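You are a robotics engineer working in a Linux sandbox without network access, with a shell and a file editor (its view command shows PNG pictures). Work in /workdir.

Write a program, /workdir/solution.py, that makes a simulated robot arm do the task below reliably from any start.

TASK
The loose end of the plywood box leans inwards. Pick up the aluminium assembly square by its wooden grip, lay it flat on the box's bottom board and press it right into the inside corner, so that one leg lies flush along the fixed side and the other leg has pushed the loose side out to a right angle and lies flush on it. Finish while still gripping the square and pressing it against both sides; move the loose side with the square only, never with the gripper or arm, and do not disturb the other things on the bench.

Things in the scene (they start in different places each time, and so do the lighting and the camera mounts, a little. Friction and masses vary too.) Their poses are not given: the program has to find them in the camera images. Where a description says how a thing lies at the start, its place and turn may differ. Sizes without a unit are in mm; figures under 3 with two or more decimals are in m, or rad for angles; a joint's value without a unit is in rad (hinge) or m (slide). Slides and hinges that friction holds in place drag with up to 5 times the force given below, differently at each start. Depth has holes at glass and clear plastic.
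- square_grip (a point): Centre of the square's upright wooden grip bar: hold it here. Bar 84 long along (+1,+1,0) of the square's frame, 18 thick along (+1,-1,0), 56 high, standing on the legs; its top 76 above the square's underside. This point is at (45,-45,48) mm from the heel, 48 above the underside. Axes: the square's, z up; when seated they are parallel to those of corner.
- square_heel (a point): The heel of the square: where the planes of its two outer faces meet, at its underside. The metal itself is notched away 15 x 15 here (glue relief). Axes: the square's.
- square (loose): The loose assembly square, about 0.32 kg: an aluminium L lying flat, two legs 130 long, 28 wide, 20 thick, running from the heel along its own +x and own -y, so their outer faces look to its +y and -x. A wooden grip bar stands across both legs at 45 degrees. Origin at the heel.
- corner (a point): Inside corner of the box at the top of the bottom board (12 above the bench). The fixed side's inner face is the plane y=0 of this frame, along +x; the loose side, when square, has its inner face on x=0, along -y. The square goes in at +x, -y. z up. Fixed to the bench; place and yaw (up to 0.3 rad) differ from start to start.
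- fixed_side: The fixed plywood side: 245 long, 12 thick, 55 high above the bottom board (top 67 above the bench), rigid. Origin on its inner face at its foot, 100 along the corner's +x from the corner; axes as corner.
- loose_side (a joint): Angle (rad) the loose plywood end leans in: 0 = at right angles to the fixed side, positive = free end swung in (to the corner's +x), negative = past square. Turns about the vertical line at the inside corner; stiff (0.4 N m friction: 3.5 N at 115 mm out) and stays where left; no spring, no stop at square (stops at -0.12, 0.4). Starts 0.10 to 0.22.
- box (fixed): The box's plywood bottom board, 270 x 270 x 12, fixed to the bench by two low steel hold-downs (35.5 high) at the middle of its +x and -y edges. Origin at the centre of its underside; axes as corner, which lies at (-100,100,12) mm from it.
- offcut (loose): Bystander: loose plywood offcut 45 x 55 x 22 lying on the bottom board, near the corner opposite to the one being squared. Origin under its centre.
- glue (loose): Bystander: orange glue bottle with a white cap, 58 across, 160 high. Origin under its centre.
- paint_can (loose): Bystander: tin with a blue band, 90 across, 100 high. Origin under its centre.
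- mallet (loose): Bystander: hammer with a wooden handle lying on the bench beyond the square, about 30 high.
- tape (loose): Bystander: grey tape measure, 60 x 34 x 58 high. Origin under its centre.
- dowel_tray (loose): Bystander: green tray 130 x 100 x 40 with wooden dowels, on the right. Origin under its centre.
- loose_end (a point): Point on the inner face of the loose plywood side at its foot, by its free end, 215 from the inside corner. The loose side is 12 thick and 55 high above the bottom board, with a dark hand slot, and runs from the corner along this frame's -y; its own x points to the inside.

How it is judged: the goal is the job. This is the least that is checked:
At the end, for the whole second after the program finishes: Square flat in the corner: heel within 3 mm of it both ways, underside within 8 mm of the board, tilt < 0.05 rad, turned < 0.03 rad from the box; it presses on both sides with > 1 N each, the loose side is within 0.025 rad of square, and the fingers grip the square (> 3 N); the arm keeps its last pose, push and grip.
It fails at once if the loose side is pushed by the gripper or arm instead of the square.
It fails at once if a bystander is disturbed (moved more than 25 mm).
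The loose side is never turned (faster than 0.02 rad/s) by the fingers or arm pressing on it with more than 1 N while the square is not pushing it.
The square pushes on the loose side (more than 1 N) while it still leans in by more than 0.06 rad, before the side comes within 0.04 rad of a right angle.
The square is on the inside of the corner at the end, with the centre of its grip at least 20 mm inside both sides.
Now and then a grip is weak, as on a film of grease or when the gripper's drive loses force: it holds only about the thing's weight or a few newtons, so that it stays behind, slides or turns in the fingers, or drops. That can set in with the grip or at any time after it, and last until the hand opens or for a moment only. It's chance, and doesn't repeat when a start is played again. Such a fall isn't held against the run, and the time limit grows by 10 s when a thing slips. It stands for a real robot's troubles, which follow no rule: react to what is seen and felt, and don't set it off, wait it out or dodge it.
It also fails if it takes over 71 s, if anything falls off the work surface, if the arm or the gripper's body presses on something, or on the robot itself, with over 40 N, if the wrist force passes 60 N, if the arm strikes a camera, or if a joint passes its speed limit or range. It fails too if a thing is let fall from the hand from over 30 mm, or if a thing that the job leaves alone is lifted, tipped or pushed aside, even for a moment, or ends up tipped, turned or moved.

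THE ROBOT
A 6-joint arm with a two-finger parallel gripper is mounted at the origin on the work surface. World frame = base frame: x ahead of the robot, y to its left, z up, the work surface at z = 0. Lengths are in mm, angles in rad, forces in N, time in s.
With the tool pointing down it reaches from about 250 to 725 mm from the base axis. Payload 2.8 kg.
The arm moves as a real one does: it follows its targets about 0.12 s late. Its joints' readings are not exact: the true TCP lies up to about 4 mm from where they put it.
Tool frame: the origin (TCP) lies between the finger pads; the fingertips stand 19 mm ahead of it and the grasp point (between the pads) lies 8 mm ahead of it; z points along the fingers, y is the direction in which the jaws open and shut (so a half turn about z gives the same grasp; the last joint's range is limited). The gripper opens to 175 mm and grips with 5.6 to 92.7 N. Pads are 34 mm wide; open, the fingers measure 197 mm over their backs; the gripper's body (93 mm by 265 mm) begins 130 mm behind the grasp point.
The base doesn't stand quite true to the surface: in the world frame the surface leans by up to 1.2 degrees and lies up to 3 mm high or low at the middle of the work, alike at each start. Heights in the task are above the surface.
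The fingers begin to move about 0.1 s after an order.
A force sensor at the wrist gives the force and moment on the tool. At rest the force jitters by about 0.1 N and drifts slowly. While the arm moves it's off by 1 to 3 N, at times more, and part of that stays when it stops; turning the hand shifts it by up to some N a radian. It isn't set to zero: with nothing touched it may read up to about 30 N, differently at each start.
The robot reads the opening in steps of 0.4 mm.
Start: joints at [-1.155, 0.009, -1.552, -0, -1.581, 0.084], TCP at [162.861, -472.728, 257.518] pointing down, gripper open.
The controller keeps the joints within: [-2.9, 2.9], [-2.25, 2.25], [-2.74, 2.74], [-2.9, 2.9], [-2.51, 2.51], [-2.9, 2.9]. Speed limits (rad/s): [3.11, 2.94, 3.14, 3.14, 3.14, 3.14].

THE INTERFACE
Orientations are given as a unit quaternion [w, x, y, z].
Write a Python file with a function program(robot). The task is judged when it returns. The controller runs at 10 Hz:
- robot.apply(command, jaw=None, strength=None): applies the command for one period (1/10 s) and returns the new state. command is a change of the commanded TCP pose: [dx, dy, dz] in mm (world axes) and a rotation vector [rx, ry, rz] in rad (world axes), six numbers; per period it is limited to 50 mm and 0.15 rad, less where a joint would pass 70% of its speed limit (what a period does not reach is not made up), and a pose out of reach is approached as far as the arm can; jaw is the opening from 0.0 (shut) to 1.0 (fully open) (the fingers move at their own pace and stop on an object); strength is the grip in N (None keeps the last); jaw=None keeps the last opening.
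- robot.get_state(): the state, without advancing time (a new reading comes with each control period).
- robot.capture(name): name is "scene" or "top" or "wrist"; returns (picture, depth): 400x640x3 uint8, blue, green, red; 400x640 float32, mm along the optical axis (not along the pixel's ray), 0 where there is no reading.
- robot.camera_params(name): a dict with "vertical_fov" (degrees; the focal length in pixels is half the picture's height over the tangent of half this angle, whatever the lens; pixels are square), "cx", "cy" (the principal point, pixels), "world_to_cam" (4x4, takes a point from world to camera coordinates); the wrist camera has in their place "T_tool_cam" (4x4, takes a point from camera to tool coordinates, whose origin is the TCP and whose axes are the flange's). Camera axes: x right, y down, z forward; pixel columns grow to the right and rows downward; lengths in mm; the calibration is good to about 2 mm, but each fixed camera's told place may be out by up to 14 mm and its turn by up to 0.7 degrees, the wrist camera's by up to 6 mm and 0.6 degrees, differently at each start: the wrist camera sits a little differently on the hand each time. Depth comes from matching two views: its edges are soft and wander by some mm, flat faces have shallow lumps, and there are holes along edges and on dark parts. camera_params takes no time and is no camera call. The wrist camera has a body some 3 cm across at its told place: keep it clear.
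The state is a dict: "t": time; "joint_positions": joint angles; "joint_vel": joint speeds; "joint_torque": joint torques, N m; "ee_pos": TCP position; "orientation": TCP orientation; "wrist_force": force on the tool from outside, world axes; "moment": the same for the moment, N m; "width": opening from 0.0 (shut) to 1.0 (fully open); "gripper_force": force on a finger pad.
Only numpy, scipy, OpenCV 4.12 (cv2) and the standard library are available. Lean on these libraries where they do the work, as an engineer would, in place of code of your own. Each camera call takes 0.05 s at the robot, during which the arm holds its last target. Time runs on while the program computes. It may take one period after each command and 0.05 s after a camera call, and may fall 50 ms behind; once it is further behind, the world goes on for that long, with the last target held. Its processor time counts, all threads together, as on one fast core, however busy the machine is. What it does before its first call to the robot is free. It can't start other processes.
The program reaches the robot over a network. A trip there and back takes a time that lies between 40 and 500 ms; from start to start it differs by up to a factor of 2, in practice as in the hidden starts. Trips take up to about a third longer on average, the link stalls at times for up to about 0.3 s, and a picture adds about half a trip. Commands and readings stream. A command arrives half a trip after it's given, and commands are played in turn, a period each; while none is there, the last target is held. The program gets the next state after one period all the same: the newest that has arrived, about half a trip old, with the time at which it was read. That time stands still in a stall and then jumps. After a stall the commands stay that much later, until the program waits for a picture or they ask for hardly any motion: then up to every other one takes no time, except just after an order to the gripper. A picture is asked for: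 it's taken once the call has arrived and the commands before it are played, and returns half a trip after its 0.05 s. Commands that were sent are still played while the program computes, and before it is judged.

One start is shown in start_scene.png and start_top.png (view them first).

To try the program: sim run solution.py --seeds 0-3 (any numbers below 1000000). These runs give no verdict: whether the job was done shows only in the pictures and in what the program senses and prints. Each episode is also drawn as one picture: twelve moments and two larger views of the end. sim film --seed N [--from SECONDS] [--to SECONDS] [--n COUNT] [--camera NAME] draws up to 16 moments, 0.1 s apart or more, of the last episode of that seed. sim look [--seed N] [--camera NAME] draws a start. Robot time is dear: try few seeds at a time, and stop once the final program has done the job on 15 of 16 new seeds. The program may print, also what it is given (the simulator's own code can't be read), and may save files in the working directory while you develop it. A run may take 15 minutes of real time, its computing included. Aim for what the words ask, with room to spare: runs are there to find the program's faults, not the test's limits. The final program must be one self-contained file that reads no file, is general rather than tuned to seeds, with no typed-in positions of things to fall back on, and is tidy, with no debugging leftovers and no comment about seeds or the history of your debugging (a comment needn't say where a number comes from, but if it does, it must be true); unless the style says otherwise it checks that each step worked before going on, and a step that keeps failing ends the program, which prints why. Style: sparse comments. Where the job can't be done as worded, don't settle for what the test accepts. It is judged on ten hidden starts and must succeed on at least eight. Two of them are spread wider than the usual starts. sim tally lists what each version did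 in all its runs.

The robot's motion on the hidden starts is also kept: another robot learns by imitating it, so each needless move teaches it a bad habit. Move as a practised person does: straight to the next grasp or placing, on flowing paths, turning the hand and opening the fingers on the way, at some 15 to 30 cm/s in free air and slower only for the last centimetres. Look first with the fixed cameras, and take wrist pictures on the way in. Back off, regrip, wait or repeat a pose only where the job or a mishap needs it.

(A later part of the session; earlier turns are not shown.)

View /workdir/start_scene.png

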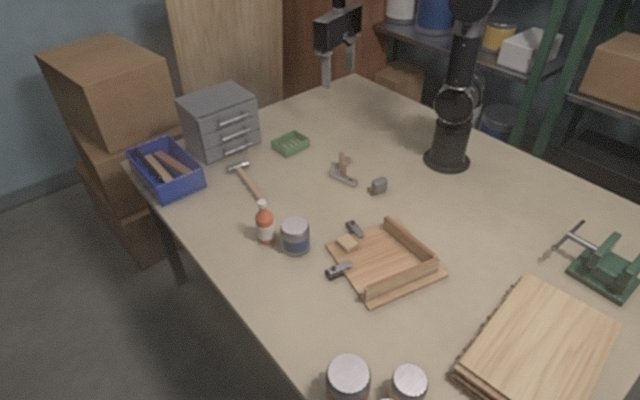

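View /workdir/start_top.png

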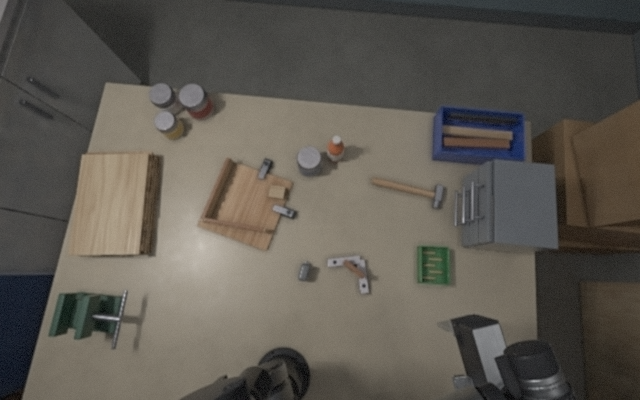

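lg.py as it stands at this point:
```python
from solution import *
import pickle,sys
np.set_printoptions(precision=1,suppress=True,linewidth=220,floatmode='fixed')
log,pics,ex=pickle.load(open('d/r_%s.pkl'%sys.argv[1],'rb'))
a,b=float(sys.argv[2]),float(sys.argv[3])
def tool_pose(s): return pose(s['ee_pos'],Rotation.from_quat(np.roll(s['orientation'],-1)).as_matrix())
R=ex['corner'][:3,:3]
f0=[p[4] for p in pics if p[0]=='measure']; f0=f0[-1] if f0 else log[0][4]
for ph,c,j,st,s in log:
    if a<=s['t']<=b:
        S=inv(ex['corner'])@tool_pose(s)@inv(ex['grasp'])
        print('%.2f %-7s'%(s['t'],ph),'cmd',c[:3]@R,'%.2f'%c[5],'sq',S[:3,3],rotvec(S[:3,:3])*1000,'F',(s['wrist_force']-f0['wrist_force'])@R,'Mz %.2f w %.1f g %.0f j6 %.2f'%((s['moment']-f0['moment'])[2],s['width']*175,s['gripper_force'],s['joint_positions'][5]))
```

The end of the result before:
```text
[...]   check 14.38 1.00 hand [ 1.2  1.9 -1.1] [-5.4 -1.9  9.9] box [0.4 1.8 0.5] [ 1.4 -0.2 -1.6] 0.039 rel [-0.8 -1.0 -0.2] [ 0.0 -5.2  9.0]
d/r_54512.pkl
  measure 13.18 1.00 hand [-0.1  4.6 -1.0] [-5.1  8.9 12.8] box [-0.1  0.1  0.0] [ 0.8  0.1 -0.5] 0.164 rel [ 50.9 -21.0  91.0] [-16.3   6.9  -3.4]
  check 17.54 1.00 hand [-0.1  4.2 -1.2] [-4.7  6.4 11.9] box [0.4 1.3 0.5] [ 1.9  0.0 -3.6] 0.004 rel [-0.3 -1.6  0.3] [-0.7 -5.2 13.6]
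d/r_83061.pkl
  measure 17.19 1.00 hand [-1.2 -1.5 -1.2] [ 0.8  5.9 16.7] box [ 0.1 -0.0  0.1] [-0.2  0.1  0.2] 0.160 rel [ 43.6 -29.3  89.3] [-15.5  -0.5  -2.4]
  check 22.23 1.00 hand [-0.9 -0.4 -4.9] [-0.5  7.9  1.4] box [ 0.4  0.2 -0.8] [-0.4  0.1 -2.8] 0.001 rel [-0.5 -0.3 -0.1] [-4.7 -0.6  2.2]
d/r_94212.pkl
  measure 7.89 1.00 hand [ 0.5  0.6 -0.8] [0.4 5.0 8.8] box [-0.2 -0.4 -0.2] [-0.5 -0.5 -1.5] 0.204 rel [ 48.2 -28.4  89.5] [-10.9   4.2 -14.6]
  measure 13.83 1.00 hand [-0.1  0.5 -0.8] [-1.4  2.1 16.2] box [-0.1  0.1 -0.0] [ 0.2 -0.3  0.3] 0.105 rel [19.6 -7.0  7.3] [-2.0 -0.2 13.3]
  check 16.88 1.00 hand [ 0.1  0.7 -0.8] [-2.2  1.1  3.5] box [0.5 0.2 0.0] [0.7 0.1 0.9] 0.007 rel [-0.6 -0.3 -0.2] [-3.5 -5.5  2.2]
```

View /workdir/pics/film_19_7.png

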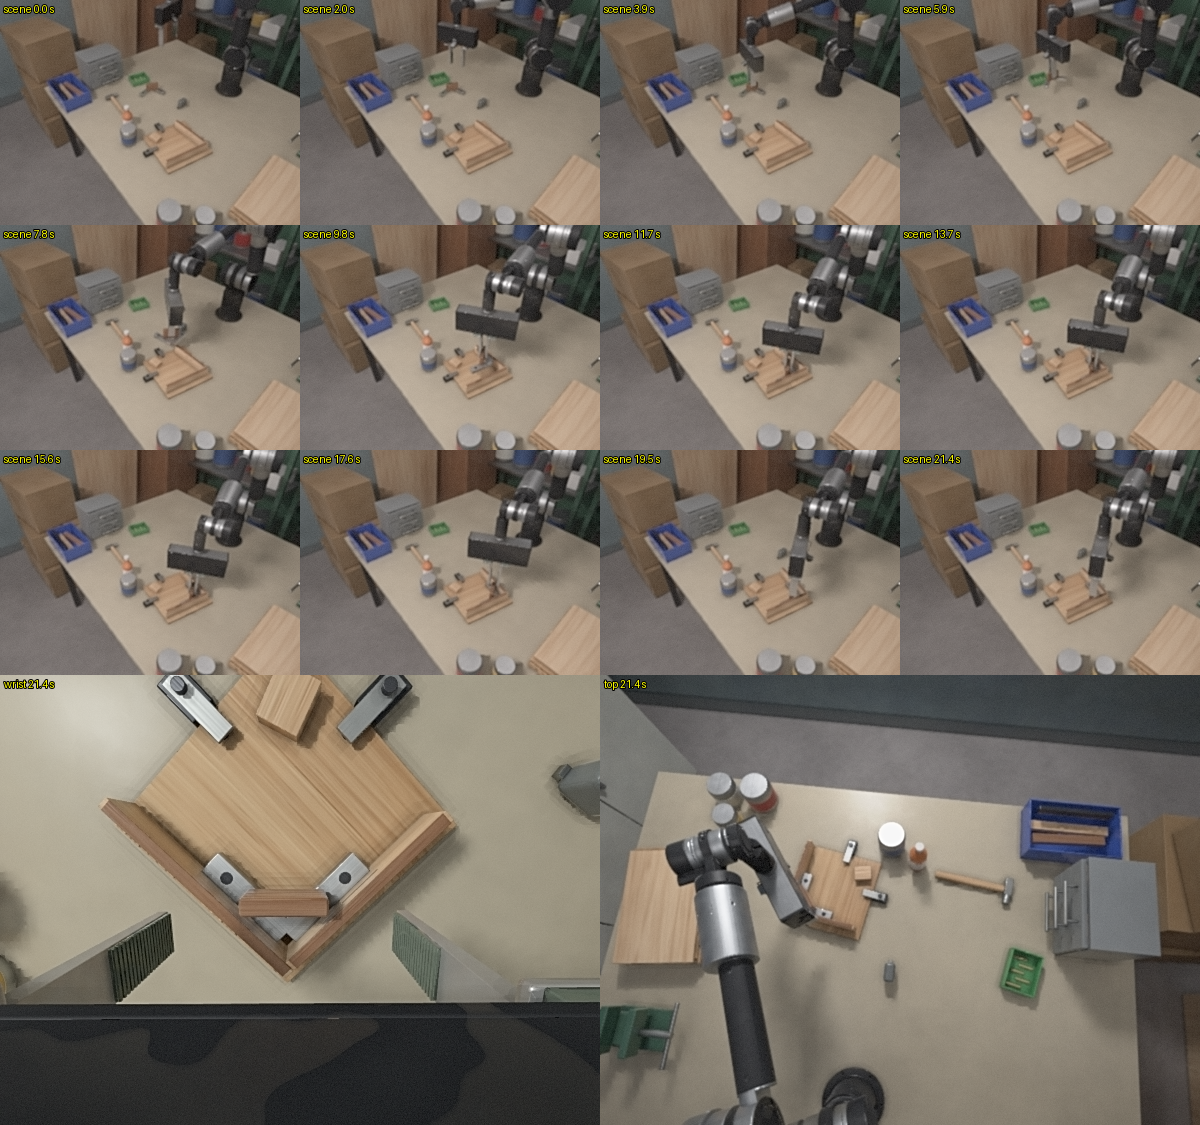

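```bash
cd /workdir; cat solution.py harness.py > dev.py; sim run dev.py --seeds 10-15 | grep -v drawn; sed -n '/^# Motion/,$p' solution.py
```

```text
seed 10: ran (19.27 s, 0.38 s of it while the program computed)
  peaks (forces smoothed over 0.04 s; joint_speed as a share of its limit): {'wrist_N': 23.83, 'joint_speed': 0.43}
  printed:
    key 14707 square [670.68 -25.91] -0.79 corner [436.18 322.26] -0.22 lean 0.15
    Seated: heel at [-0.2 -0.  -0. ] mm, tilt 0.005, turn 0.007, pressing with 19 and 15 N
    pick@0.3 carry@5.2 measure@7.6 lower@8.1 press@9.5 check@12.2 end 12.6
    hold: change [-0.06  0.05  0.11] grip 90 F vs free [ 18.56 -14.85   3.8 ] Mz -0.36
    POST lean -0.0023 heel [-0.13  0.08 -0.33] turn -0.0018 tilt 0.002 match 0.88
seed 11: ran (19.95 s, 0.42 s of it while the program computed)
  peaks (forces smoothed over 0.04 s; joint_speed as a share of its limit): {'wrist_N': 20.6, 'joint_speed': 0.43}
  printed:
    key 14554 square [ 456.9  -199.34] -0.94 corner [434.79 445.09] -0.27 lean 0.22
    Seated: heel at [-1.5 -0.1  0.5] mm, tilt 0.005, turn 0.013, pressing with 15 and 13 N
    pick@0.4 carry@4.4 measure@7.7 lower@8.3 press@9.7 check@12.9 end 13.3
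    hold: change [ 0.06  0.03 -0.11] grip 90 F vs free [ 15.21 -12.73   3.35] Mz 0.06
    POST lean -0.0019 heel [-0.63 -0.28 -0.27] turn -0.0009 tilt 0.002 match 0.91
seed 12: ran (20.48 s, 0.3 s of it while the program computed)
  peaks (forces smoothed over 0.04 s; joint_speed as a share of its limit): {'wrist_N': 26.42, 'joint_speed': 0.43}
  printed:
    key 41352 square [ 600.94 -230.82] -1.73 corner [385.07 445.46] -0.18 lean 0.18
    Seated: heel at [-0.6 -0.3  0.1] mm, tilt 0.002, turn 0.003, pressing with 19 and 17 N
    pick@0.4 carry@4.8 measure@8.1 lower@8.6 press@10.0 check@13.0 end 13.5
    hold: change [-0.17  0.1   0.  ] grip 90 F vs free [ 17.87 -17.01   5.03] Mz 0.32
    POST lean -0.0020 heel [ 0.32  0.05 -0.38] turn -0.0027 tilt 0.003 match 0.90
seed 13: ran (20.51 s, 0.3 s of it while the program computed)
  peaks (forces smoothed over 0.04 s; joint_speed as a share of its limit): {'wrist_N': 24.48, 'joint_speed': 0.43}
  printed:
    key 72241 square [ 663.73 -121.02] -0.79 corner [531.75 358.43] -0.15 lean 0.21
    Seated: heel at [-1.7  0.8  0.4] mm, tilt 0.005, turn 0.001, pressing with 18 and 17 N
    pick@0.3 carry@5.0 measure@7.8 lower@8.2 press@9.6 check@13.4 end 13.8
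    hold: change [ 0.07 -0.02 -0.15] grip 90 F vs free [ 17.26 -17.05   3.4 ] Mz 0.25
    POST lean -0.0009 heel [ 0.06  0.18 -0.56] turn 0.0014 tilt 0.006 match 0.95
seed 14: ran (20.86 s, 0.41 s of it while the program computed)
  peaks (forces smoothed over 0.04 s; joint_speed as a share of its limit): {'wrist_N': 28.68, 'joint_speed': 0.43}
  printed:
    key 5277 square [693.44 -51.36] -1.57 corner [386.5  228.89] 0.22 lean 0.15
    Seated: heel at [ 0.2 -0.1  0.5] mm, tilt 0.007, turn 0.007, pressing with 18 and 22 N
    pick@0.5 carry@5.6 measure@7.9 lower@8.6 press@10.0 check@13.4 end 13.9
    hold: change [ 0.01  0.05 -0.11] grip 90 F vs free [ 17.98 -21.51  -1.81] Mz 0.09
    POST lean -0.0040 heel [-0.    0.2  -0.33] turn 0.0031 tilt 0.002 match 0.92
seed 15: ran (19.08 s, 0.36 s of it while the program computed)
  peaks (forces smoothed over 0.04 s; joint_speed as a share of its limit): {'wrist_N': 25.67, 'joint_speed': 0.43}
  printed:
    key 95248 square [534.49 -99.07] -0.47 corner [466.63 261.69] -0.26 lean 0.15
    Seated: heel at [ 0.2  0.5 -0.1] mm, tilt 0.006, turn 0.006, pressing with 19 and 18 N
    pick@0.4 carry@5.0 measure@7.2 lower@7.8 press@9.1 check@11.7 end 12.1
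    hold: change [-0.07  0.02  0.1 ] grip 90 F vs free [ 18.56 -18.04   3.25] Mz 0.26
    POST lean 0.0008 heel [ 0.54  0.57 -0.36] turn -0.0030 tilt 0.002 match 0.95
6 run
# Motion. A target is (x, y, z, tilt about x, tilt about y, yaw) of the downward-pointing tool.

PERIOD, FAST, TURN_RATE = 0.1, 270, 1.35
FULL_OPENING, CARRY_GRIP, PRESS_GRIP = 175, 22, 90
WRIST_LIMIT, WRIST_OFFSET = 2.87, 42  # last joint's usable range; tool's offset from the arm's plane


class Failure(Exception):
    """The job can't go on."""


class Mishap(Exception):
    """A step went wrong and can be tried again."""


class Dropped(Mishap):
    pass


class Slipped(Mishap):
    pass


class Bumped(Mishap):
    pass


def target_pose(target):
    return pose(target[:3], rot([target[3], target[4], 0]) @ turn(target[5]) @ DOWN)


def target_for(tool, near_yaw):
    """The target for a tool pose, with a yaw the last joint can reach, if possible near near_yaw."""
    tilt = upright(-tool[:3, 2])
    x, y = tool[:2, 3]
    middle = np.arctan2(y, x) + np.arcsin(WRIST_OFFSET / np.hypot(x, y))
    yaws = yaw_of(tilt.T @ tool[:3, :3] @ DOWN) + 2 * np.pi * np.arange(-1, 2)
    allowed = yaws.clip(middle - WRIST_LIMIT, middle + WRIST_LIMIT)
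    yaw = allowed[np.argmin(20 * abs(allowed - yaws) + abs(allowed - near_yaw))]
    return np.array([*tool[:3, 3], *rotvec(tilt)[:2], yaw])


def smooth_path(start, legs):
    """One target per period along legs of (target, speed), with eased ends and rounded corners."""
    targets, times = [start], [0]
    for target, speed in legs:
        change = target - targets[-1]
        times.append(times[-1] + max(norm(change[:3]) / speed, norm(change[3:]) / TURN_RATE, 0.01))
        targets.append(target)
    ticks = np.arange(-1, np.ceil(times[-1] / PERIOD) + 3) * PERIOD
    path = np.column_stack([np.interp(ticks, times, column) for column in np.transpose(targets)])
    return ndimage.convolve1d(path, np.array([1, 3, 4, 3, 1]) / 12, axis=0, mode="nearest")


class Arm:
    def __init__(self, robot):
        self.robot = robot
        self.state = robot.get_state()
        self.target = target_for(self.tool, yaw_of(self.tool[:3, :3] @ DOWN))
        self.jaw, self.strength, self.holding = FULL_OPENING, CARRY_GRIP, False
        self.recent_strengths = deque([CARRY_GRIP], maxlen=12)

    @property
    def tool(self):
        return pose(self.state["ee_pos"], Rotation.from_quat(np.roll(self.state["orientation"], -1)).as_matrix())

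    @property
    def opening(self):
        return self.state["width"] * FULL_OPENING

    @property
    def force(self):
        return np.array(self.state["wrist_force"])

    @property
    def grip_is_firm(self):
        return (self.state["gripper_force"] > 0.8 * min(self.recent_strengths)
                and abs(self.opening - BAR_THICKNESS) < 2.5)

    def aim(self, tool):
        return target_for(tool, self.target[5])

    def step(self, target):
        spin = rotvec(target_pose(target)[:3, :3] @ target_pose(self.target)[:3, :3].T)
        self.state = self.robot.apply([*(target[:3] - self.target[:3]), *spin],
                                      jaw=self.jaw / FULL_OPENING, strength=self.strength)
        self.target = np.array(target)
        self.recent_strengths.append(self.strength)
        if self.holding and self.opening < BAR_THICKNESS - 5:
            raise Dropped("the square has left the fingers")
        if self.holding and not self.grip_is_firm:
            self.strength = PRESS_GRIP

    def wait(self, periods, until=lambda: False):
        for _ in range(periods):
            self.step(self.target)
            if until():
                return True
        return False

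    def follow(self, path, limit=22):
        free = self.force
        for target in path:
            self.step(target)
            if norm(self.force - free) > limit:
                self.step(self.aim(self.tool) + [0, 0, 2, 0, 0, 0])
                raise Bumped("the hand has run into something")

    def move(self, *legs, limit=22):
        self.follow(smooth_path(self.target, legs), limit)

    def look(self, settle=2):
        self.wait(settle)
        depth = self.robot.capture("wrist")[1]
        self.state = self.robot.get_state()
        return View(depth, self.robot.camera_params("wrist"), self.tool, self.opening)

    def resync(self):
        """At rest in free air: take up whatever part of the commands the controller left out."""
        actual = self.aim(self.tool)
        if norm(actual[:3] - self.target[:3]) > 2.5 or norm(actual[3:] - self.target[3:]) > 0.008:
            self.target = actual


# The job

CARRY_HEIGHT = 106
SIDE_STIFFNESS, PAD_GIVE = 3.2, 0.04  # N/mm of the arm, mm/N of the pads
ATTEMPTS, LATEST_START = 6, 66


class Job:
    def __init__(self, robot):
        self.survey(robot)
        self.arm = Arm(robot)
        self.grasp = GRASP  # the tool's pose in the square's frame, as the wrist camera sees it
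        self.off_centre = 0  # how far to the side the wrist camera sees a bar that is between the pads
        self.seen_before = False
        self.astride = False  # the open fingers stand either side of the bar

    def survey(self, robot):
        """Find the box, the square and whatever stands tall, in the top camera."""
        for _ in range(3):
            view = View(robot.capture("top")[1], robot.camera_params("top"))
            bench = find_bench(view)
            points = transform(inv(bench), view.points)
            points = points[(norm(points[:, :2], axis=1) < 900) & (points[:, 0] > 150)]
            box = find_box(points)
            tops = points[(abs(points[:, 2] - 73) < 11) & (norm(points[:, :2], axis=1) < 780)]
            tops = transform(bench, thin(tops, 1200) * [1, 1, 0] + [0, 0, BAR_TOP[2]])
            squares = search_square(view, tops, np.tile(bench[:3, 2], (len(tops), 1)), 8, 1)
            if box is not None and squares:
                self.corner, self.lean = box
                square = inv(bench) @ squares[0]
                self.square = pose((*square[:2, 3], 0), turn(yaw_of(square)))
                self.tall = points[(abs(points[:, 2] - 170) < 80) & (points[:, 0] > 300)]
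                return
        raise Failure("the top camera doesn't show the box and the square")

    def in_box(self, square):
        return inv(self.corner) @ square

    def held_square(self):
        return self.arm.tool @ inv(self.grasp)

    def place(self, x, y, z):
        """The target that holds the square parallel to the box with its heel at (x, y, z)."""
        return self.arm.aim(self.corner @ pose((x, y, z)) @ self.grasp)

    def reaction(self, free):
        """How hard the square presses towards the loose side, the fixed side and the board."""
        return (self.arm.force - free) @ self.corner[:3, :3] * [1, -1, 1]

    def entry_x(self):
        return LEG * np.tan(max(self.lean, 0)) + 11

    def locate_square(self):
        """Hover over where the square should be and find it with the wrist camera."""
        arm = self.arm
        bar = self.square @ BAR
        heading = turn(yaw_of(bar))
        # Hand's height, its offset along the bar, opening, and search radius
        first = (185, -40, 120, 220) if self.seen_before else (140, 0, 80, 55)
        for height, offset, opening, radius in (first, (280, -40, 140, 300)):
            if arm.target[2] < 125:
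                arm.move((np.array([*arm.target[:2], 150, *arm.target[3:]]), FAST), limit=45)
            arm.jaw = opening
            arm.move((arm.aim(pose((*bar[:2, 3], height), heading) @ pose((offset, 0, 0), DOWN)), FAST))
            view = arm.look()
            arm.resync()
            square = find_square(view, bar[:3, 3], radius)
            if square is not None:
                break
        else:
            raise Failure("the square isn't to be seen with its grip upwards")
        if not self.seen_before:  # most of the top camera's error is the same for everything
            shift = (square @ BAR - bar)[:3, 3] * [1, 1, 0]
            self.corner, self.tall = pose(shift) @ self.corner, self.tall + shift
        self.square, self.seen_before = square, True

    def pick(self):
        arm = self.arm
        arm.strength = CARRY_GRIP
        self.grasp = BAR @ pose((0, -self.off_centre, 0)) @ inv(BAR) @ GRASP
        if self.astride:
            self.astride = False
            match, self.square = fit_square(arm.look(0), self.square, (self.corner, self.lean))
            if match < GOOD_MATCH:
                raise Mishap("the square isn't where it was put down")
            arm.move((arm.aim(self.square @ self.grasp), 60))
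        else:
            self.locate_square()
            grip = self.square @ self.grasp
            goal, above = arm.aim(grip), arm.aim(grip @ pose((0, 0, -62)))
            askew = norm(rotvec((inv(grip) @ target_pose(goal))[:3, :3]))  # closing turns the square by this
            arm.jaw = 45 + 40 * askew
            arm.move((above, 150), (goal + 0.2 * (above - goal), 170), (goal, 70))
        arm.jaw = 0
        if not arm.wait(16, lambda: arm.grip_is_firm):
            if arm.opening < BAR_THICKNESS - 5:
                raise Dropped("the fingers have missed the grip")
            raise Slipped("the fingers don't close firmly on the grip")
        arm.holding = True

    def carry(self):
        """Take the square to above the corner by the lowest, straightest way that is clear."""
        arm = self.arm
        square = self.in_box(self.held_square())
        x, y, z = square[:3, 3]
        if -6 < x < 70 and -45 < y < 6 and z < 15 and norm(rotvec(square[:3, :3])) < 0.08:
            arm.move((self.place(max(x, 0) + 5, min(y, 0) - 5, 8), 60))
            return
        goal = self.place(self.entry_x() + 12, -20, CARRY_HEIGHT - BOARD)
        outline = transform(inv(self.grasp), both_legs([(a, b, 0) for a in range(10, 131, 20) for b in (0, 28)]))
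        obstacles = cKDTree(self.tall)

        def room(target):
            return obstacles.query(transform(target_pose(target), outline), distance_upper_bound=50)[0].min()

        above = np.array([*arm.target[:2], max(goal[2], arm.target[2]), *arm.target[3:]])
        needed = min(35, room(above) - 4)
        for rise, bow in ((0, 0), (0, 40), (0, 80), (0, 120), (45, 0), (45, 60), (100, 0)):
            lifted = above + [0, 0, rise, 0, 0, 0]
            middle = (2 * lifted + goal) / 3
            middle[:3] = *(middle[:2] * (1 - bow / norm(middle[:2]))), lifted[2]
            path = smooth_path(arm.target, [(lifted, 200), (middle, FAST), (goal, FAST)])
            if all(room(target) >= needed for target in path):
                break
        arm.follow(path)

    def measure(self):
        """Find the held square and the box in one wrist picture. Returns whether the square has slipped."""
        arm = self.arm
        view = arm.look()
        arm.resync()
        expected = self.held_square()
        low = self.in_box(expected)[2, 3] < SIDE_HEIGHT
        match, square = fit_square(view, expected, (self.corner, self.lean) if low else None)
        if match < GOOD_MATCH:
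            square = self.find_hanging(view, expected)
        box = fit_box(view, self.corner, self.lean, square)
        if box is None:
            raise Mishap("the wrist camera doesn't show the box")
        self.corner, self.lean = box
        change = inv(view.tool @ inv(GRASP) @ BAR) @ square @ BAR
        tilt = rotvec(change[:3, :3]) * [1, 1, 0]  # the jaws fix the yaw better than the picture does
        self.grasp = BAR @ inv(pose(change[:3, 3], rot(tilt))) @ inv(BAR) @ GRASP
        self.off_centre = np.clip(change[1, 3], -8, 8)
        return norm(tilt) > 0.05 or abs(change[2, 3]) > 6 or abs(change[0, 3]) > 10

    def find_hanging(self, view, expected):
        """Look for a square that has slid down or swung between the pads."""
        guesses = np.array([expected @ BAR @ pose((x, 0, z), rot([0, pitch, 0])) @ inv(BAR)
                            for x in range(-20, 21, 10) for z in range(-40, 11, 4)
                            for pitch in np.linspace(-0.7, 0.7, 29)])
        best = square_match(view, guesses[:, :3, :3], guesses[:, :3, 3], 6).argmax()
        match, square = fit_square(view, guesses[best])
        if match < GOOD_MATCH:
            raise Mishap("the square doesn't show in the fingers")
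        return square

    def put_down(self):
        """Lay a badly held square on the board, clear of the sides."""
        arm = self.arm
        x, free = self.entry_x() + 10, arm.force
        arm.move((self.place(x, -16, 25), 100), (self.place(x, -16, 3), 40))
        for _ in range(10):
            arm.step(arm.target - [0, 0, 0.5, 0, 0, 0])
            if arm.force[2] - free[2] > 2:
                break

    def lower(self):
        """Bring the square down next to both sides. Returns the wrist force free of contact."""
        arm = self.arm
        arm.strength = CARRY_GRIP  # light, so that an early landing gives in the fingers
        free = arm.force
        x, y, z = self.in_box(self.held_square())[:3, 3]
        entry, legs = self.entry_x(), []
        if z > SIDE_HEIGHT:
            if x < entry + 2 or y > -6:
                legs.append((self.place(max(x, entry + 6), min(y, -10), z - 10), 60))
            legs.append((self.place(entry + 2, -6, 14), 160))
        else:
            entry = min(entry, x)
        legs += [(self.place(entry, -2.5, 3), 45), (self.place(entry - 2, 0.3, 0.2), 18)]
        try:
            arm.follow(smooth_path(arm.target, legs)[:-1])
        except Bumped:
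            if self.in_box(self.held_square())[2, 3] > 25:
                raise
            raise Slipped("the square has landed early") from None
        return free

    def press(self, free):
        """Slide along the board and the fixed side until the loose side stops giving way."""
        arm = self.arm
        level = arm.target[3:5].copy()
        track, drag, steady, weak, last_time = [], 0, 0, 0, None
        for _ in range(110):
            fresh, last_time = arm.state["t"] != last_time, arm.state["t"]
            fx, fy, fz = self.reaction(free)
            x, y, z = self.in_box(self.held_square())[:3, 3] + PAD_GIVE * np.array([fx, -fy, 0])
            self.lean = min(self.lean, max(x, 0) / LEG)
            weak = 0 if arm.grip_is_firm else weak + fresh
            if weak > 3 or x < -4 or abs(y) > 4 or abs(z) > 5:
                raise Slipped("the square gives in the fingers")
            if (z < 1.2 or fz > 1.5) and fz < 12 or fx > 6:
                arm.strength = PRESS_GRIP

            # The side yields to the leg's tip at a steady drag. Once flush, the load moves towards
            # the hinge, and a push somewhat above that drag can turn the side no further.
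            if fresh:
                track.append((x, fx))
            sliding = [force for place, force in track if place > x + 1.5][-3:]
            drag = np.median(sliding) if sliding else drag
            push = np.clip(drag + 7, 12, 30)
            if x > 2:
                push = max(push, min(fx + 5, 26))
            flank = min(push, 20) if x < 2 or fx > 24 else 5 + 0.4 * max(drag, 4)
            wanted = np.array([push, flank, 3])
            felt = np.array([fx, fy, fz])
            lacking = felt.clip(wanted, wanted + [6, 5 if x < 2 else 1, 2]) - felt
            settled = (abs(lacking) < [1.5, 2.5, 5]).all() and not weak
            steady = steady + fresh if settled else 0
            if steady >= (3 if x < 2 else 10):
                return

            to_go = self.in_box(target_pose(arm.target) @ inv(self.grasp))[0, 3] + drag / SIDE_STIFFNESS + 0.5
            pace = 2.2 if arm.strength == PRESS_GRIP else 1.2
            advance = min(pace, 0.5 * to_go) if to_go > 0 and fx < 28 else -1
            feel = fresh * np.clip(lacking * [0.06, 0.05, 0.025], -0.6, 0.6)
            change = np.zeros(6)
            change[:3] = self.corner[:3, :3] @ [-max(advance, feel[0]), feel[1], -feel[2]]
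            change[3:5] = fresh * 0.15 * (level - arm.aim(arm.tool)[3:5])
            arm.step(arm.target + change)
        raise Slipped("the square doesn't settle in the corner")

    def check(self, free):
        arm = self.arm
        view = arm.look(0)
        match, square = fit_square(view, self.held_square(), (self.corner, self.lean))
        seat = self.in_box(square)
        arm.wait(1)
        fx, fy, _ = self.reaction(free)
        report = (f"heel at {seat[:3, 3].round(1)} mm, tilt {tilt_of(seat):.3f}, turn {yaw_of(seat):.3f}, "
                  f"pressing with {fx:.0f} and {fy:.0f} N")
        if (match < GOOD_MATCH or abs(seat[:3, 3]).max() > 3 or tilt_of(seat) > 0.04 or abs(yaw_of(seat)) > 0.03
                or min(fx, fy) < 6 or not arm.grip_is_firm):
            raise Slipped("the square isn't seated: " + report)
        print("Seated:", report)

    def let_go(self):
        """Take the load off the square where it lies and open the fingers a little, to grip afresh."""
        arm = self.arm
        arm.holding = False
        self.square = self.held_square()
        arm.move((arm.aim(arm.tool), 30), limit=45)
        arm.jaw = 32
        arm.wait(15, lambda: arm.opening > 30)
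        self.astride = True

    def run(self):
        arm = self.arm
        for _ in range(ATTEMPTS):
            try:
                if not arm.holding:
                    self.pick()
                self.carry()
                if self.measure() or not arm.grip_is_firm:
                    self.put_down()
                    raise Slipped("the square has slipped in the fingers")
                free = self.lower()
                self.press(free)
                self.check(free)
                return
            except Mishap as mishap:
                print(f"At {arm.state['t']:.1f} s: {mishap}")
                if arm.state["t"] > LATEST_START:
                    break
                if isinstance(mishap, Dropped):
                    arm.holding = False
                    square = self.held_square()
                    self.square = pose((*square[:2, 3], BOARD), turn(yaw_of(square)))
                elif isinstance(mishap, Slipped):
                    self.let_go()
        raise Failure("the square couldn't be seated in the attempts and time there are")


def program(robot):
    try:
        Job(robot).run()
    except (Failure, Mishap) as reason:
        print("Stopped:", reason)
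```

```bash
cd /workdir; cat > inj.py <<'E'
def hang(s,jaw,strength):
    j=s.job
    if not s.n:
        s.n=1
    return jaw,strength
_loc=Job.locate_square; _mea=Job.measure
def loc(self):
    _loc(self); r=self.arm.robot
    if r.fault is hang and not hasattr(r,'done'):
        r.done=1; self.square=self.square@BAR@pose((5,0,20),rot([0,.2,0]))@inv(BAR)
def late(s,jaw,strength): return jaw,strength
def mea(self):
    o=_mea(self); r=self.arm.robot
    if r.fault is late and not hasattr(r,'done'):
        r.done=1; self.grasp=pose((0,0,-11))@self.grasp
    return o
Job.locate_square=loc; Job.measure=mea
FAULTS={14707:hang,14554:late,41352:drop_at(240),72241:drop_at(200)}
E
cat solution.py harness.py inj.py > dev.py; sim run dev.py --seeds 10-13 | grep -v drawn
```

```text
seed 10: ran (25.17 s, 0.44 s of it while the program computed)
  peaks (forces smoothed over 0.04 s; joint_speed as a share of its limit): {'wrist_N': 21.6, 'joint_speed': 0.43}
  printed:
    key 14707 square [670.68 -25.91] -0.79 corner [436.18 322.26] -0.22 lean 0.15
    At 10.4 s: the square has slipped in the fingers
    Seated: heel at [-0.1  0.7 -0.2] mm, tilt 0.004, turn 0.006, pressing with 17 and 13 N
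    pick@0.4 carry@5.3 measure@7.6 put_down@8.0 let_go@10.4 pick@11.3 carry@12.9 measure@13.5 lower@13.9 press@15.1 check@18.1 end 18.5
    hold: change [0.03 0.16 0.19] grip 90 F vs free [ 16.7  -13.51  -0.63] Mz -0.51
    POST lean -0.0029 heel [-0.01  0.18 -0.22] turn -0.0025 tilt 0.002 match 0.82
seed 11: ran (11.37 s, 0.26 s of it while the program computed)
  peaks (forces smoothed over 0.04 s; joint_speed as a share of its limit): {'wrist_N': 43.59, 'joint_speed': 0.18}
  printed:
    key 14554 square [ 456.9  -199.34] -0.94 corner [434.79 445.09] -0.27 lean 0.22
    At 9.5 s: the square has landed early
    STOP the hand has run into something
    pick@0.4 carry@4.4 measure@7.7 lower@8.2 let_go@9.5 end 9.9
seed 12: ran (30.1 s, 0.67 s of it while the program computed)
  peaks (forces smoothed over 0.04 s; joint_speed as a share of its limit): {'wrist_N': 27.2, 'joint_speed': 0.43}
  printed:
    key 41352 square [ 600.94 -230.82] -1.73 corner [385.07 445.46] -0.18 lean 0.18
    At 5.6 s: the square has left the fingers
    At 11.8 s: the square has left the fingers
    Seated: heel at [-0.8 -0.5  0.3] mm, tilt 0.006, turn 0.010, pressing with 20 and 17 N
    pick@0.4 carry@4.8 pick@5.6 carry@8.8 pick@11.8 carry@15.7 measure@17.6 lower@18.3 press@19.7 check@22.7 end 23.2
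    hold: change [ 0.01  0.09 -0.26] grip 90 F vs free [ 20.1  -17.04   3.73] Mz 0.37
    POST lean 0.0009 heel [ 0.22 -0.32 -0.38] turn 0.0017 tilt 0.003 match 0.89
seed 13: ran (29.32 s, 0.57 s of it while the program computed)
  peaks (forces smoothed over 0.04 s; joint_speed as a share of its limit): {'wrist_N': 23.8, 'joint_speed': 0.43}
  printed:
    key 72241 square [ 663.73 -121.02] -0.79 corner [531.75 358.43] -0.15 lean 0.21
    At 5.7 s: the square has left the fingers
    At 11.2 s: the square has left the fingers
    Seated: heel at [-1.7  0.2  0.4] mm, tilt 0.003, turn 0.008, pressing with 17 and 16 N
    pick@0.3 carry@5.0 pick@5.7 carry@8.6 pick@11.2 carry@14.6 measure@16.1 lower@16.6 press@18.0 check@22.2 end 22.6
    hold: change [ 0.03 -0.15 -0.01] grip 90 F vs free [ 17.45 -16.18   4.22] Mz 0.29
    POST lean 0.0015 heel [ 0.08  0.49 -0.14] turn 0.0003 tilt 0.001 match 0.95
4 run
```

```bash
cd /workdir; python3 lg.py 14554 8.8 10 | cut -c1-170; python3 lg.py 41352 4.6 5.7 | cut -c1-170;  python3 lg.py 72241 4.8 5.8 | cut -c1-170; python3 lg.py 72241 19.5 22.6 | cut -c1-170
python3 - <<'E'
import pickle,cv2,numpy as np
ims=[]
for k in (41352,72241):
    log,pics,ex=pickle.load(open('d/r_%d.pkl'%k,'rb'))
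    p=[x for x in pics if x[0]=='pick'][1:]
    ims+=[x[2][0][:300] for x in p]
cv2.imwrite('a.png',np.vstack([np.hstack(ims[:2]),np.hstack(ims[2:4])]))
E
```

View /workdir/a.png

```text
8.89 lower   cmd [ -1.6   4.4 -13.5] -0.00 sq [ 46.6 -24.1  67.7] [-9.8  2.4  1.2] F [ 0.0 -0.4  0.9] Mz 0.00 w 17.9 g 22 j6 0.15
8.99 lower   cmd [ -1.4   3.4 -10.5] -0.00 sq [ 44.5 -19.3  52.4] [-7.6  2.2  1.0] F [ 0.3 -0.4 -0.4] Mz -0.00 w 17.9 g 22 j6 0.16
9.09 lower   cmd [-1.0  2.3 -7.0] -0.00 sq [ 42.8 -14.5  37.8] [-5.1  1.5  1.0] F [-0.6 -0.4 -0.4] Mz -0.01 w 17.9 g 22 j6 0.17
9.19 lower   cmd [-0.8  1.5 -4.1] -0.00 sq [ 41.2 -10.3  25.1] [-2.9  0.9  0.7] F [ 0.4 -0.6  0.1] Mz 0.00 w 17.9 g 22 j6 0.17
9.29 lower   cmd [-0.8  1.2 -2.5] 0.00 sq [39.9 -7.1 15.5] [-1.4  0.5  0.5] F [-0.2  0.5 -1.1] Mz -0.00 w 17.9 g 22 j6 0.17
9.39 lower   cmd [-0.7  1.0 -1.5] 0.00 sq [39.5 -5.2 10.8] [-1.0 -0.7  0.4] F [ 1.6 -7.4 44.6] Mz 0.00 w 17.9 g 22 j6 0.18
9.49 lower   cmd [ 2.4 -4.3 11.5] 0.00 sq [39.8 -3.4 10.6] [ 1.5 -2.9 -0.5] F [-0.2 -9.7 46.0] Mz -0.00 w 17.9 g 22 j6 0.18
9.59 let_go  cmd [ 0.0  0.1 -0.2] -0.00 sq [40.5 -1.5  9.3] [ 3.6 -5.6 -0.7] F [ 2.2 -9.6 46.3] Mz -0.03 w 17.9 g 22 j6 0.18
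9.69 let_go  cmd [ 0.0  0.4 -0.6] -0.00 sq [40.4 -1.1  9.0] [ 4.1 -6.0 -0.5] F [ 3.0 -1.7 15.8] Mz -0.03 w 17.9 g 22 j6 0.18
9.79 let_go  cmd [ 0.1  0.6 -0.8] -0.00 sq [38.7 -2.4  9.7] [ 1.9 -2.7  1.6] F [-0.6 -0.2  0.2] Mz -0.00 w 17.9 g 22 j6 0.18
9.89 let_go  cmd [-1.0  1.6  0.4] 0.00 sq [38.1 -3.4 10.4] [ 0.1 -1.5  2.4] F [-1.1 -0.4  0.1] Mz -0.01 w 17.9 g 22 j6 0.18
4.62 pick    cmd [0.0 0.0 0.0] 0.00 sq [ 350.7 -633.8   -8.9] [   -3.3    -4.8 -1553.9] F [-0.9  0.1  2.5] Mz 1.08 w 45.0 g 0 j6 0.55
4.72 pick    cmd [0.0 0.0 0.0] 0.00 sq [ 350.8 -633.8   -9.0] [   -3.1    -4.9 -1553.9] F [-0.7  0.3  2.3] Mz 1.09 w 31.3 g 0 j6 0.55
4.81 pick    cmd [0.0 0.0 0.0] 0.00 sq [ 350.9 -633.7   -9.1] [   -2.7    -4.8 -1553.9] F [-0.2 -0.1  4.0] Mz 1.08 w 17.9 g 22 j6 0.55
4.91 carry   cmd [-0.0  0.0  1.7] 0.00 sq [ 350.9 -633.7   -9.1] [   -2.7    -4.8 -1554.0] F [-0.3  0.7  4.8] Mz 1.08 w 17.9 g 22 j6 0.55
5.02 carry   cmd [-0.0  0.1  6.7] 0.00 sq [ 350.9 -633.7   -9.1] [   -2.7    -4.8 -1553.9] F [-0.0  0.5  3.7] Mz 1.06 w 17.9 g 12 j6 0.55
5.12 carry   cmd [-0.0  0.1 13.3] 0.00 sq [ 350.8 -633.7   -9.3] [   -2.9    -4.5 -1553.9] F [-0.1  0.3  3.3] Mz 1.08 w 17.9 g 11 j6 0.55
5.21 carry   cmd [-0.0  0.2 18.3] 0.00 sq [ 350.7 -633.7   -9.3] [   -2.9    -4.5 -1554.0] F [ 1.0 -0.2  2.4] Mz 1.07 w 17.9 g 11 j6 0.55
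5.32 carry   cmd [-0.0  0.2 20.0] 0.00 sq [ 347.6 -632.9   -6.4] [   -7.4     2.8 -1553.9] F [-1.4  0.2 -0.9] Mz 1.08 w 17.9 g 11 j6 0.55
5.42 carry   cmd [-0.5  1.8 18.8] 0.00 sq [ 347.9 -632.8    6.7] [   -7.2     2.6 -1553.9] F [-1.7  0.4 -0.7] Mz 1.09 w 17.9 g 11 j6 0.55
5.52 carry   cmd [-2.2  6.9 14.7] 0.02 sq [ 349.7 -633.0   26.5] [   -4.7    -1.5 -1553.6] F [-0.2  0.8  2.9] Mz 1.05 w 14.9 g 0 j6 0.55
5.61 carry   cmd [-4.8 14.8  8.4] 0.04 sq [ 350.5 -632.9   45.3] [   -3.3    -3.8 -1553.5] F [-0.2 -0.8  1.2] Mz 1.08 w 2.2 g 0 j6 0.55
4.89 pick    cmd [0.0 0.0 0.0] 0.00 sq [ 189.5 -471.6  -13.1] [ -12.5    3.6 -686.9] F [-0.9  0.1  2.9] Mz -0.15 w 38.0 g 0 j6 -0.21
4.99 pick    cmd [0.0 0.0 0.0] 0.00 sq [ 189.6 -471.4  -13.1] [ -12.0    3.6 -687.3] F [ 0.0 -3.0  4.7] Mz -0.04 w 17.9 g 22 j6 -0.21
5.09 carry   cmd [0.0 0.0 1.7] 0.00 sq [ 189.5 -471.3  -13.1] [ -11.9    3.7 -687.3] F [-1.0  0.4  4.5] Mz -0.16 w 17.9 g 22 j6 -0.21
5.19 carry   cmd [0.1 0.1 6.7] 0.00 sq [ 189.6 -471.3  -13.1] [ -11.9    3.7 -687.4] F [-0.7  0.4  4.1] Mz -0.16 w 17.9 g 17 j6 -0.21
5.29 carry   cmd [ 0.2  0.1 13.3] 0.00 sq [ 189.6 -471.3  -13.1] [ -11.9    3.7 -687.2] F [-0.8  0.1  3.1] Mz -0.17 w 17.9 g 9 j6 -0.21
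5.39 carry   cmd [ 0.2  0.1 18.3] 0.00 sq [ 187.6 -471.1  -12.1] [ -13.1    8.5 -687.3] F [-1.1 -1.0  0.2] Mz -0.17 w 17.9 g 9 j6 -0.21
5.49 carry   cmd [ 0.3  0.2 20.0] 0.00 sq [ 186.5 -470.8   -2.7] [ -13.9   12.1 -687.2] F [-1.9  0.5  0.7] Mz -0.17 w 17.9 g 9 j6 -0.21
5.59 carry   cmd [-0.8  1.5 18.8] 0.00 sq [ 188.3 -470.9   15.5] [ -13.0    8.6 -687.3] F [-1.5  1.5  1.8] Mz -0.16 w 17.9 g 9 j6 -0.21
5.69 carry   cmd [-4.3  5.8 14.6] 0.01 sq [ 190.0 -470.9   36.3] [ -12.1    4.8 -687.1] F [-0.8 -0.3  3.1] Mz -0.15 w 3.7 g 0 j6 -0.21
5.79 pick    cmd [-1.5 -0.5  1.6] -0.00 sq [ 189.9 -470.7   55.7] [ -11.8    3.6 -687.0] F [-0.4 -0.3  3.2] Mz -0.15 w 0.4 g 0 j6 -0.21
19.59 press   cmd [-2.2  0.2 -0.0] 0.00 sq [11.2 -0.3  0.2] [-0.8 -2.5  0.6] F [10.0 -6.0  4.2] Mz 0.32 w 17.9 g 90 j6 -0.10
19.69 press   cmd [-2.2  0.2 -0.0] 0.00 sq [ 9.0 -0.2  0.2] [-1.1 -2.0  0.6] F [10.4 -7.0  4.4] Mz 0.31 w 17.9 g 90 j6 -0.10
19.79 press   cmd [-1.6  0.1 -0.0] 0.00 sq [ 6.9 -0.3  0.2] [-1.5 -1.6  0.6] F [10.5 -7.0  5.1] Mz 0.32 w 17.9 g 90 j6 -0.10
19.89 press   cmd [-0.8  0.1  0.0] 0.00 sq [ 4.7 -0.2  0.3] [-1.7 -1.3  0.7] F [10.1 -7.3  4.7] Mz 0.30 w 17.9 g 90 j6 -0.10
19.99 press   cmd [-0.4  0.1 -0.0] 0.00 sq [ 2.9 -0.2  0.3] [-1.7 -1.1  0.8] F [10.4 -6.7  4.4] Mz 0.29 w 17.9 g 90 j6 -0.10
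20.09 press   cmd [-0.4  0.1  0.0] 0.00 sq [ 1.7 -0.2  0.3] [-1.8 -0.9  0.9] F [ 9.9 -7.3  4.2] Mz 0.28 w 17.9 g 90 j6 -0.10
20.19 press   cmd [-0.4  0.1  0.0] 0.00 sq [ 1.1 -0.2  0.3] [-1.9 -0.9  1.0] F [10.1 -7.8  4.6] Mz 0.28 w 17.9 g 90 j6 -0.10
20.29 press   cmd [-0.4  0.5 -0.0] 0.00 sq [ 0.8 -0.2  0.3] [-1.8 -1.0  1.0] F [10.3 -7.4  4.5] Mz 0.30 w 17.9 g 90 j6 -0.09
20.39 press   cmd [-0.4  0.5 -0.0] 0.00 sq [ 0.4 -0.1  0.3] [-1.7 -0.8  0.9] F [10.5 -8.1  4.6] Mz 0.27 w 17.9 g 90 j6 -0.09
20.49 press   cmd [-0.4  0.5  0.0] 0.00 sq [ 0.0 -0.2  0.3] [-1.9 -0.6  0.7] F [ 11.8 -10.3   5.4] Mz 0.26 w 17.9 g 90 j6 -0.09
20.59 press   cmd [-0.3  0.3  0.0] 0.00 sq [-0.1 -0.2  0.3] [-2.1 -0.6  0.4] F [ 12.7 -13.1   5.7] Mz 0.27 w 17.9 g 90 j6 -0.09
20.69 press   cmd [-0.3  0.2  0.0] 0.00 sq [-0.3 -0.1  0.3] [-2.1 -0.5  0.1] F [ 13.5 -15.7   6.5] Mz 0.31 w 17.9 g 90 j6 -0.09
20.79 press   cmd [-0.2  0.1  0.0] 0.00 sq [-0.5 -0.1  0.4] [-2.3 -0.5 -0.1] F [ 14.2 -17.1   6.5] Mz 0.34 w 17.9 g 90 j6 -0.09
20.89 press   cmd [-0.2  0.0  0.0] 0.00 sq [-0.7 -0.1  0.3] [-2.4 -0.4 -0.2] F [ 14.2 -17.1   6.6] Mz 0.35 w 17.9 g 90 j6 -0.09
20.99 press   cmd [-0.2  0.0  0.0] 0.00 sq [-0.9 -0.0  0.4] [-2.4 -0.4 -0.2] F [ 14.8 -16.1   5.5] Mz 0.35 w 17.9 g 90 j6 -0.09
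21.09 press   cmd [-0.1  0.1  0.0] 0.00 sq [-0.9  0.0  0.4] [-2.0 -0.7 -0.2] F [ 15.7 -16.2   4.7] Mz 0.32 w 17.9 g 90 j6 -0.09
21.19 press   cmd [-0.1  0.0  0.0] 0.00 sq [-1.0 -0.0  0.4] [-1.9 -1.0 -0.1] F [ 15.8 -15.5   4.2] Mz 0.32 w 17.9 g 90 j6 -0.09
21.29 press   cmd [-0.1  0.1  0.0] 0.00 sq [-0.9  0.0  0.5] [-1.5 -1.3 -0.1] F [ 15.9 -14.6   3.8] Mz 0.32 w 17.9 g 90 j6 -0.09
21.39 press   cmd [-0.1  0.1 -0.0] 0.00 sq [-1.0 -0.0  0.4] [-1.5 -1.4 -0.1] F [ 15.9 -14.5   3.8] Mz 0.33 w 17.9 g 90 j6 -0.09
21.49 press   cmd [-0.1  0.1  0.0] 0.00 sq [-1.0 -0.0  0.4] [-1.4 -1.5 -0.1] F [ 16.0 -14.4   3.6] Mz 0.32 w 17.9 g 90 j6 -0.09
21.51 press   cmd [-0.1  0.1  0.0] 0.00 sq [-0.9  0.0  0.4] [-1.3 -1.6 -0.2] F [ 16.0 -14.3   3.5] Mz 0.32 w 17.9 g 90 j6 -0.09
21.51 press   cmd [-0.1  0.1  0.0] 0.00 sq [-0.9  0.0  0.4] [-1.3 -1.6 -0.2] F [ 16.0 -14.3   3.5] Mz 0.32 w 17.9 g 90 j6 -0.09
21.79 press   cmd [0.0 0.0 0.0] 0.00 sq [-0.9  0.0  0.4] [-1.3 -1.6 -0.1] F [ 15.9 -14.3   3.7] Mz 0.31 w 17.9 g 90 j6 -0.09
21.89 press   cmd [-0.1  0.1  0.0] 0.00 sq [-1.0 -0.0  0.4] [-1.5 -1.5 -0.1] F [ 16.0 -14.4   3.6] Mz 0.31 w 17.9 g 90 j6 -0.09
21.99 press   cmd [-0.1  0.1  0.0] 0.00 sq [-0.9  0.0  0.4] [-1.4 -1.6 -0.2] F [ 16.2 -14.9   3.9] Mz 0.31 w 17.9 g 90 j6 -0.09
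22.09 press   cmd [-0.1  0.1 -0.0] 0.00 sq [-1.0  0.0  0.4] [-1.3 -1.5 -0.1] F [ 16.7 -15.9   4.1] Mz 0.29 w 17.9 g 90 j6 -0.09
22.19 press   cmd [-0.0  0.1  0.0] 0.00 sq [-1.0  0.0  0.4] [-1.4 -1.6 -0.0] F [ 16.8 -16.0   4.0] Mz 0.28 w 17.9 g 90 j6 -0.09
22.57 check   cmd [0.0 0.0 0.0] 0.00 sq [-1.0  0.0  0.4] [-1.4 -1.5  0.0] F [ 17.2 -16.4   4.5] Mz 0.29 w 17.9 g 90 j6 -0.09
```

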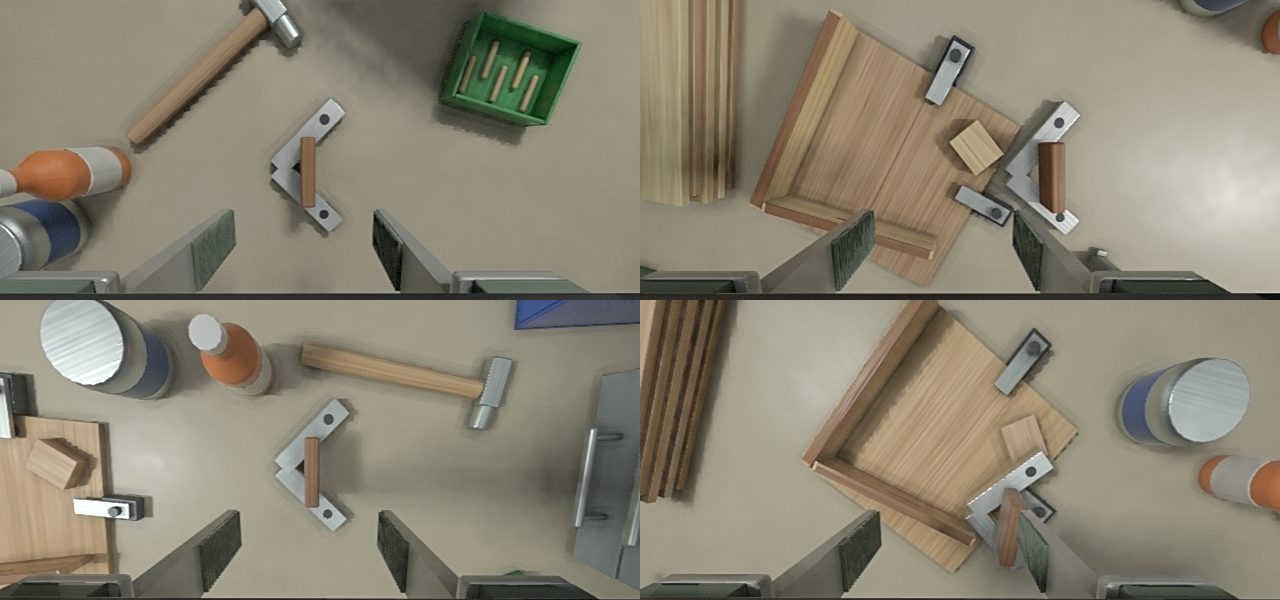

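```bash
cd /workdir; python3 - <<'E'
s=open('solution.py').read()
def rep(a,b):
    global s
    assert s.count(a)==1,a
    s=s.replace(a,b)
rep("175, 22, 90","175, 18, 90")
rep("> 0.8 * min(","> 0.85 * min(")
rep('''        if self.holding and not self.grip_is_firm:
            self.strength = PRESS_GRIP
''','')
rep('''            self.step(target)
            if norm(self.force - free)''','''            self.step(target)
            if self.holding and not self.grip_is_firm:
                self.strength = PRESS_GRIP
            if norm(self.force - free)''')
rep('''                break
        arm.follow(path)
''','''                break
        self.lift_off(path)

    def lift_off(self, path):
        """Follow path, but set the square back if the grip is felt to fade as it starts to rise."""
        arm = self.arm
        start = arm.target
        while len(path) and path[0][2] < start[2] + 24:
            arm.step(path[0])
            path = path[1:]
            if not arm.grip_is_firm and self.held_square()[2, 3] < self.square[2, 3] + 24:
                arm.move((start, 100), limit=np.inf)
                arm.wait(2)
                raise Slipped("the grip has faded")
        arm.follow(path)
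''')
# tightening belongs to the carry only
rep('''            self.step(target)
            if self.holding and not self.grip_is_firm:
                self.strength = PRESS_GRIP
''','''            self.step(target)
            if tighten and not self.grip_is_firm:
                self.strength = PRESS_GRIP
''')
rep("def follow(self, path, limit=22):","def follow(self, path, limit=22, tighten=False):")
rep('''"the grip has faded")
        arm.follow(path)''','''"the grip has faded")
        arm.follow(path, tighten=True)''')
rep("arm.move((arm.aim(arm.tool), 30), limit=45)","arm.move((arm.aim(arm.tool), 30), limit=np.inf)")
rep('''        self.astride = True
''','''        self.astride = not self.astride  # if a regrip on the spot didn't help, start again from above
''')
rep('''        if self.astride:
            self.astride = False
            match, self.square = fit_square(arm.look(0), self.square, (self.corner, self.lean))
            if match < GOOD_MATCH:
                raise Mishap("the square isn't where it was put down")
''','''        if self.astride:
            match, self.square = fit_square(arm.look(0), self.square, (self.corner, self.lean))
            if match < GOOD_MATCH:
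                self.astride = False
                raise Mishap("the square isn't where it was put down")
''')
rep("self.astride = False  # the open fingers stand either side of the bar","self.astride = False  # grip again on the spot, the open fingers being either side of the bar")
rep('''                    arm.holding = False
                    square = self.held''','''                    arm.holding = self.astride = False
                    square = self.held''')
rep("track, drag, steady, weak, last_time = [], 0, 0, 0, None","track, drag, flush, steady, weak, last_time = [], 0, False, 0, 0, None")
rep('''            flank = min(push, 20) if x < 2 or fx > 24 else''','''            flush = flush or (x < 2 and fx > drag + 4)
            flank = min(push, 20) if flush or fx > 24 else''')
rep("5 if x < 2 else 1","5 if flush else 1")
rep("(3 if x < 2 else 10)","(3 if flush else 10)")
rep("if (z < 1.2 or fz > 1.5) and fz < 12 or fx > 6:","if ((z < 1.2 or fz > 1.5) and fz < 12) or fx > 6:")
open('solution.py','w').write(s)
E
cat >> inj.py <<'E'
def fade(s,jaw,strength):
    if s.phase=='let_go': s.fault=None
    elif s.phase=='carry' or s.n:
        s.n+=1; return jaw,5.6
    return jaw,strength
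def fade2(s,jaw,strength):
    if s.phase=='carry':
        s.n+=1
        if s.n<14: return jaw,5.6
    return jaw,strength
FAULTS={14554:late,41352:fade,72241:fade2}
E
sed -i 's/def fade2.*/def fade2(s,jaw,strength):\n    if s.phase=="press" and s.job.in_box(s.job.held_square())[0,3]<12 and not s.n: s.n=1\n    if s.n==1 and s.phase=="let_go": s.n=2\n    if s.n==2 and s.phase=="press": s.n=3\n    if s.n==3 and s.phase=="let_go": s.n=4\n    return jaw,(5.6 if s.n in(1,3) else strength)\ndef unused(s,jaw,strength):/' inj.py
cat solution.py harness.py inj.py > dev.py; sim run dev.py --seeds 11-13 | grep -v drawn
```

```text
seed 11: ran (24.72 s, 0.38 s of it while the program computed)
  peaks (forces smoothed over 0.04 s; joint_speed as a share of its limit): {'wrist_N': 35.65, 'joint_speed': 0.43}
  printed:
    key 14554 square [ 456.9  -199.34] -0.94 corner [434.79 445.09] -0.27 lean 0.22
    At 9.5 s: the square has landed early
    Seated: heel at [-0.7 -0.1  0.2] mm, tilt 0.012, turn 0.008, pressing with 13 and 14 N
    pick@0.4 carry@4.4 measure@7.7 lower@8.2 let_go@9.5 pick@10.5 carry@11.7 measure@12.3 lower@12.8 press@13.6 check@17.6 end 18.1
    hold: change [-0.01  0.04 -0.18] grip 90 F vs free [ 13.12 -13.71  -0.24] Mz -0.01
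    POST lean -0.0028 heel [ 0.16  0.54 -0.1 ] turn -0.0088 tilt 0.000 match 0.95
seed 12: ran (24.59 s, 0.46 s of it while the program computed)
  peaks (forces smoothed over 0.04 s; joint_speed as a share of its limit): {'wrist_N': 24.42, 'joint_speed': 0.43}
  printed:
    key 41352 square [ 600.94 -230.82] -1.73 corner [385.07 445.46] -0.18 lean 0.18
    At 6.0 s: the grip has faded
    Seated: heel at [-0.6 -0.8  0. ] mm, tilt 0.007, turn 0.008, pressing with 20 and 14 N
    pick@0.5 carry@4.8 let_go@6.0 pick@7.0 carry@8.4 measure@11.7 lower@12.4 press@13.8 check@17.2 end 17.6
    hold: change [-0.1  -0.15  0.05] grip 90 F vs free [ 20.48 -13.97   3.48] Mz 0.34
    POST lean 0.0003 heel [-0.05 -0.22 -0.25] turn 0.0022 tilt 0.002 match 0.82
seed 13: ran (34.05 s, 0.57 s of it while the program computed)
  peaks (forces smoothed over 0.04 s; joint_speed as a share of its limit): {'wrist_N': 24.93, 'joint_speed': 0.43}
  printed:
    key 72241 square [ 663.73 -121.02] -0.79 corner [531.75 358.43] -0.15 lean 0.21
    At 11.9 s: the square gives in the fingers
    At 16.3 s: the square gives in the fingers
    Seated: heel at [-0.7 -0.6 -0.7] mm, tilt 0.009, turn 0.007, pressing with 19 and 14 N
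    pick@0.4 carry@5.0 measure@7.8 lower@8.3 press@9.7 let_go@11.9 pick@12.9 carry@14.1 measure@14.7 lower@15.1 press@15.8 let_go@16.3 pick@17.3 carry@21.0 measure@21.5 lower@22.2 press@22.9 check@27.0 end 27.3
    hold: change [-0.05  0.    0.01] grip 90 F vs free [ 19.04 -14.39   4.43] Mz 0.19
    POST lean -0.0021 heel [-0.33  0.22 -0.3 ] turn 0.0053 tilt 0.002 match 0.91
3 run
```

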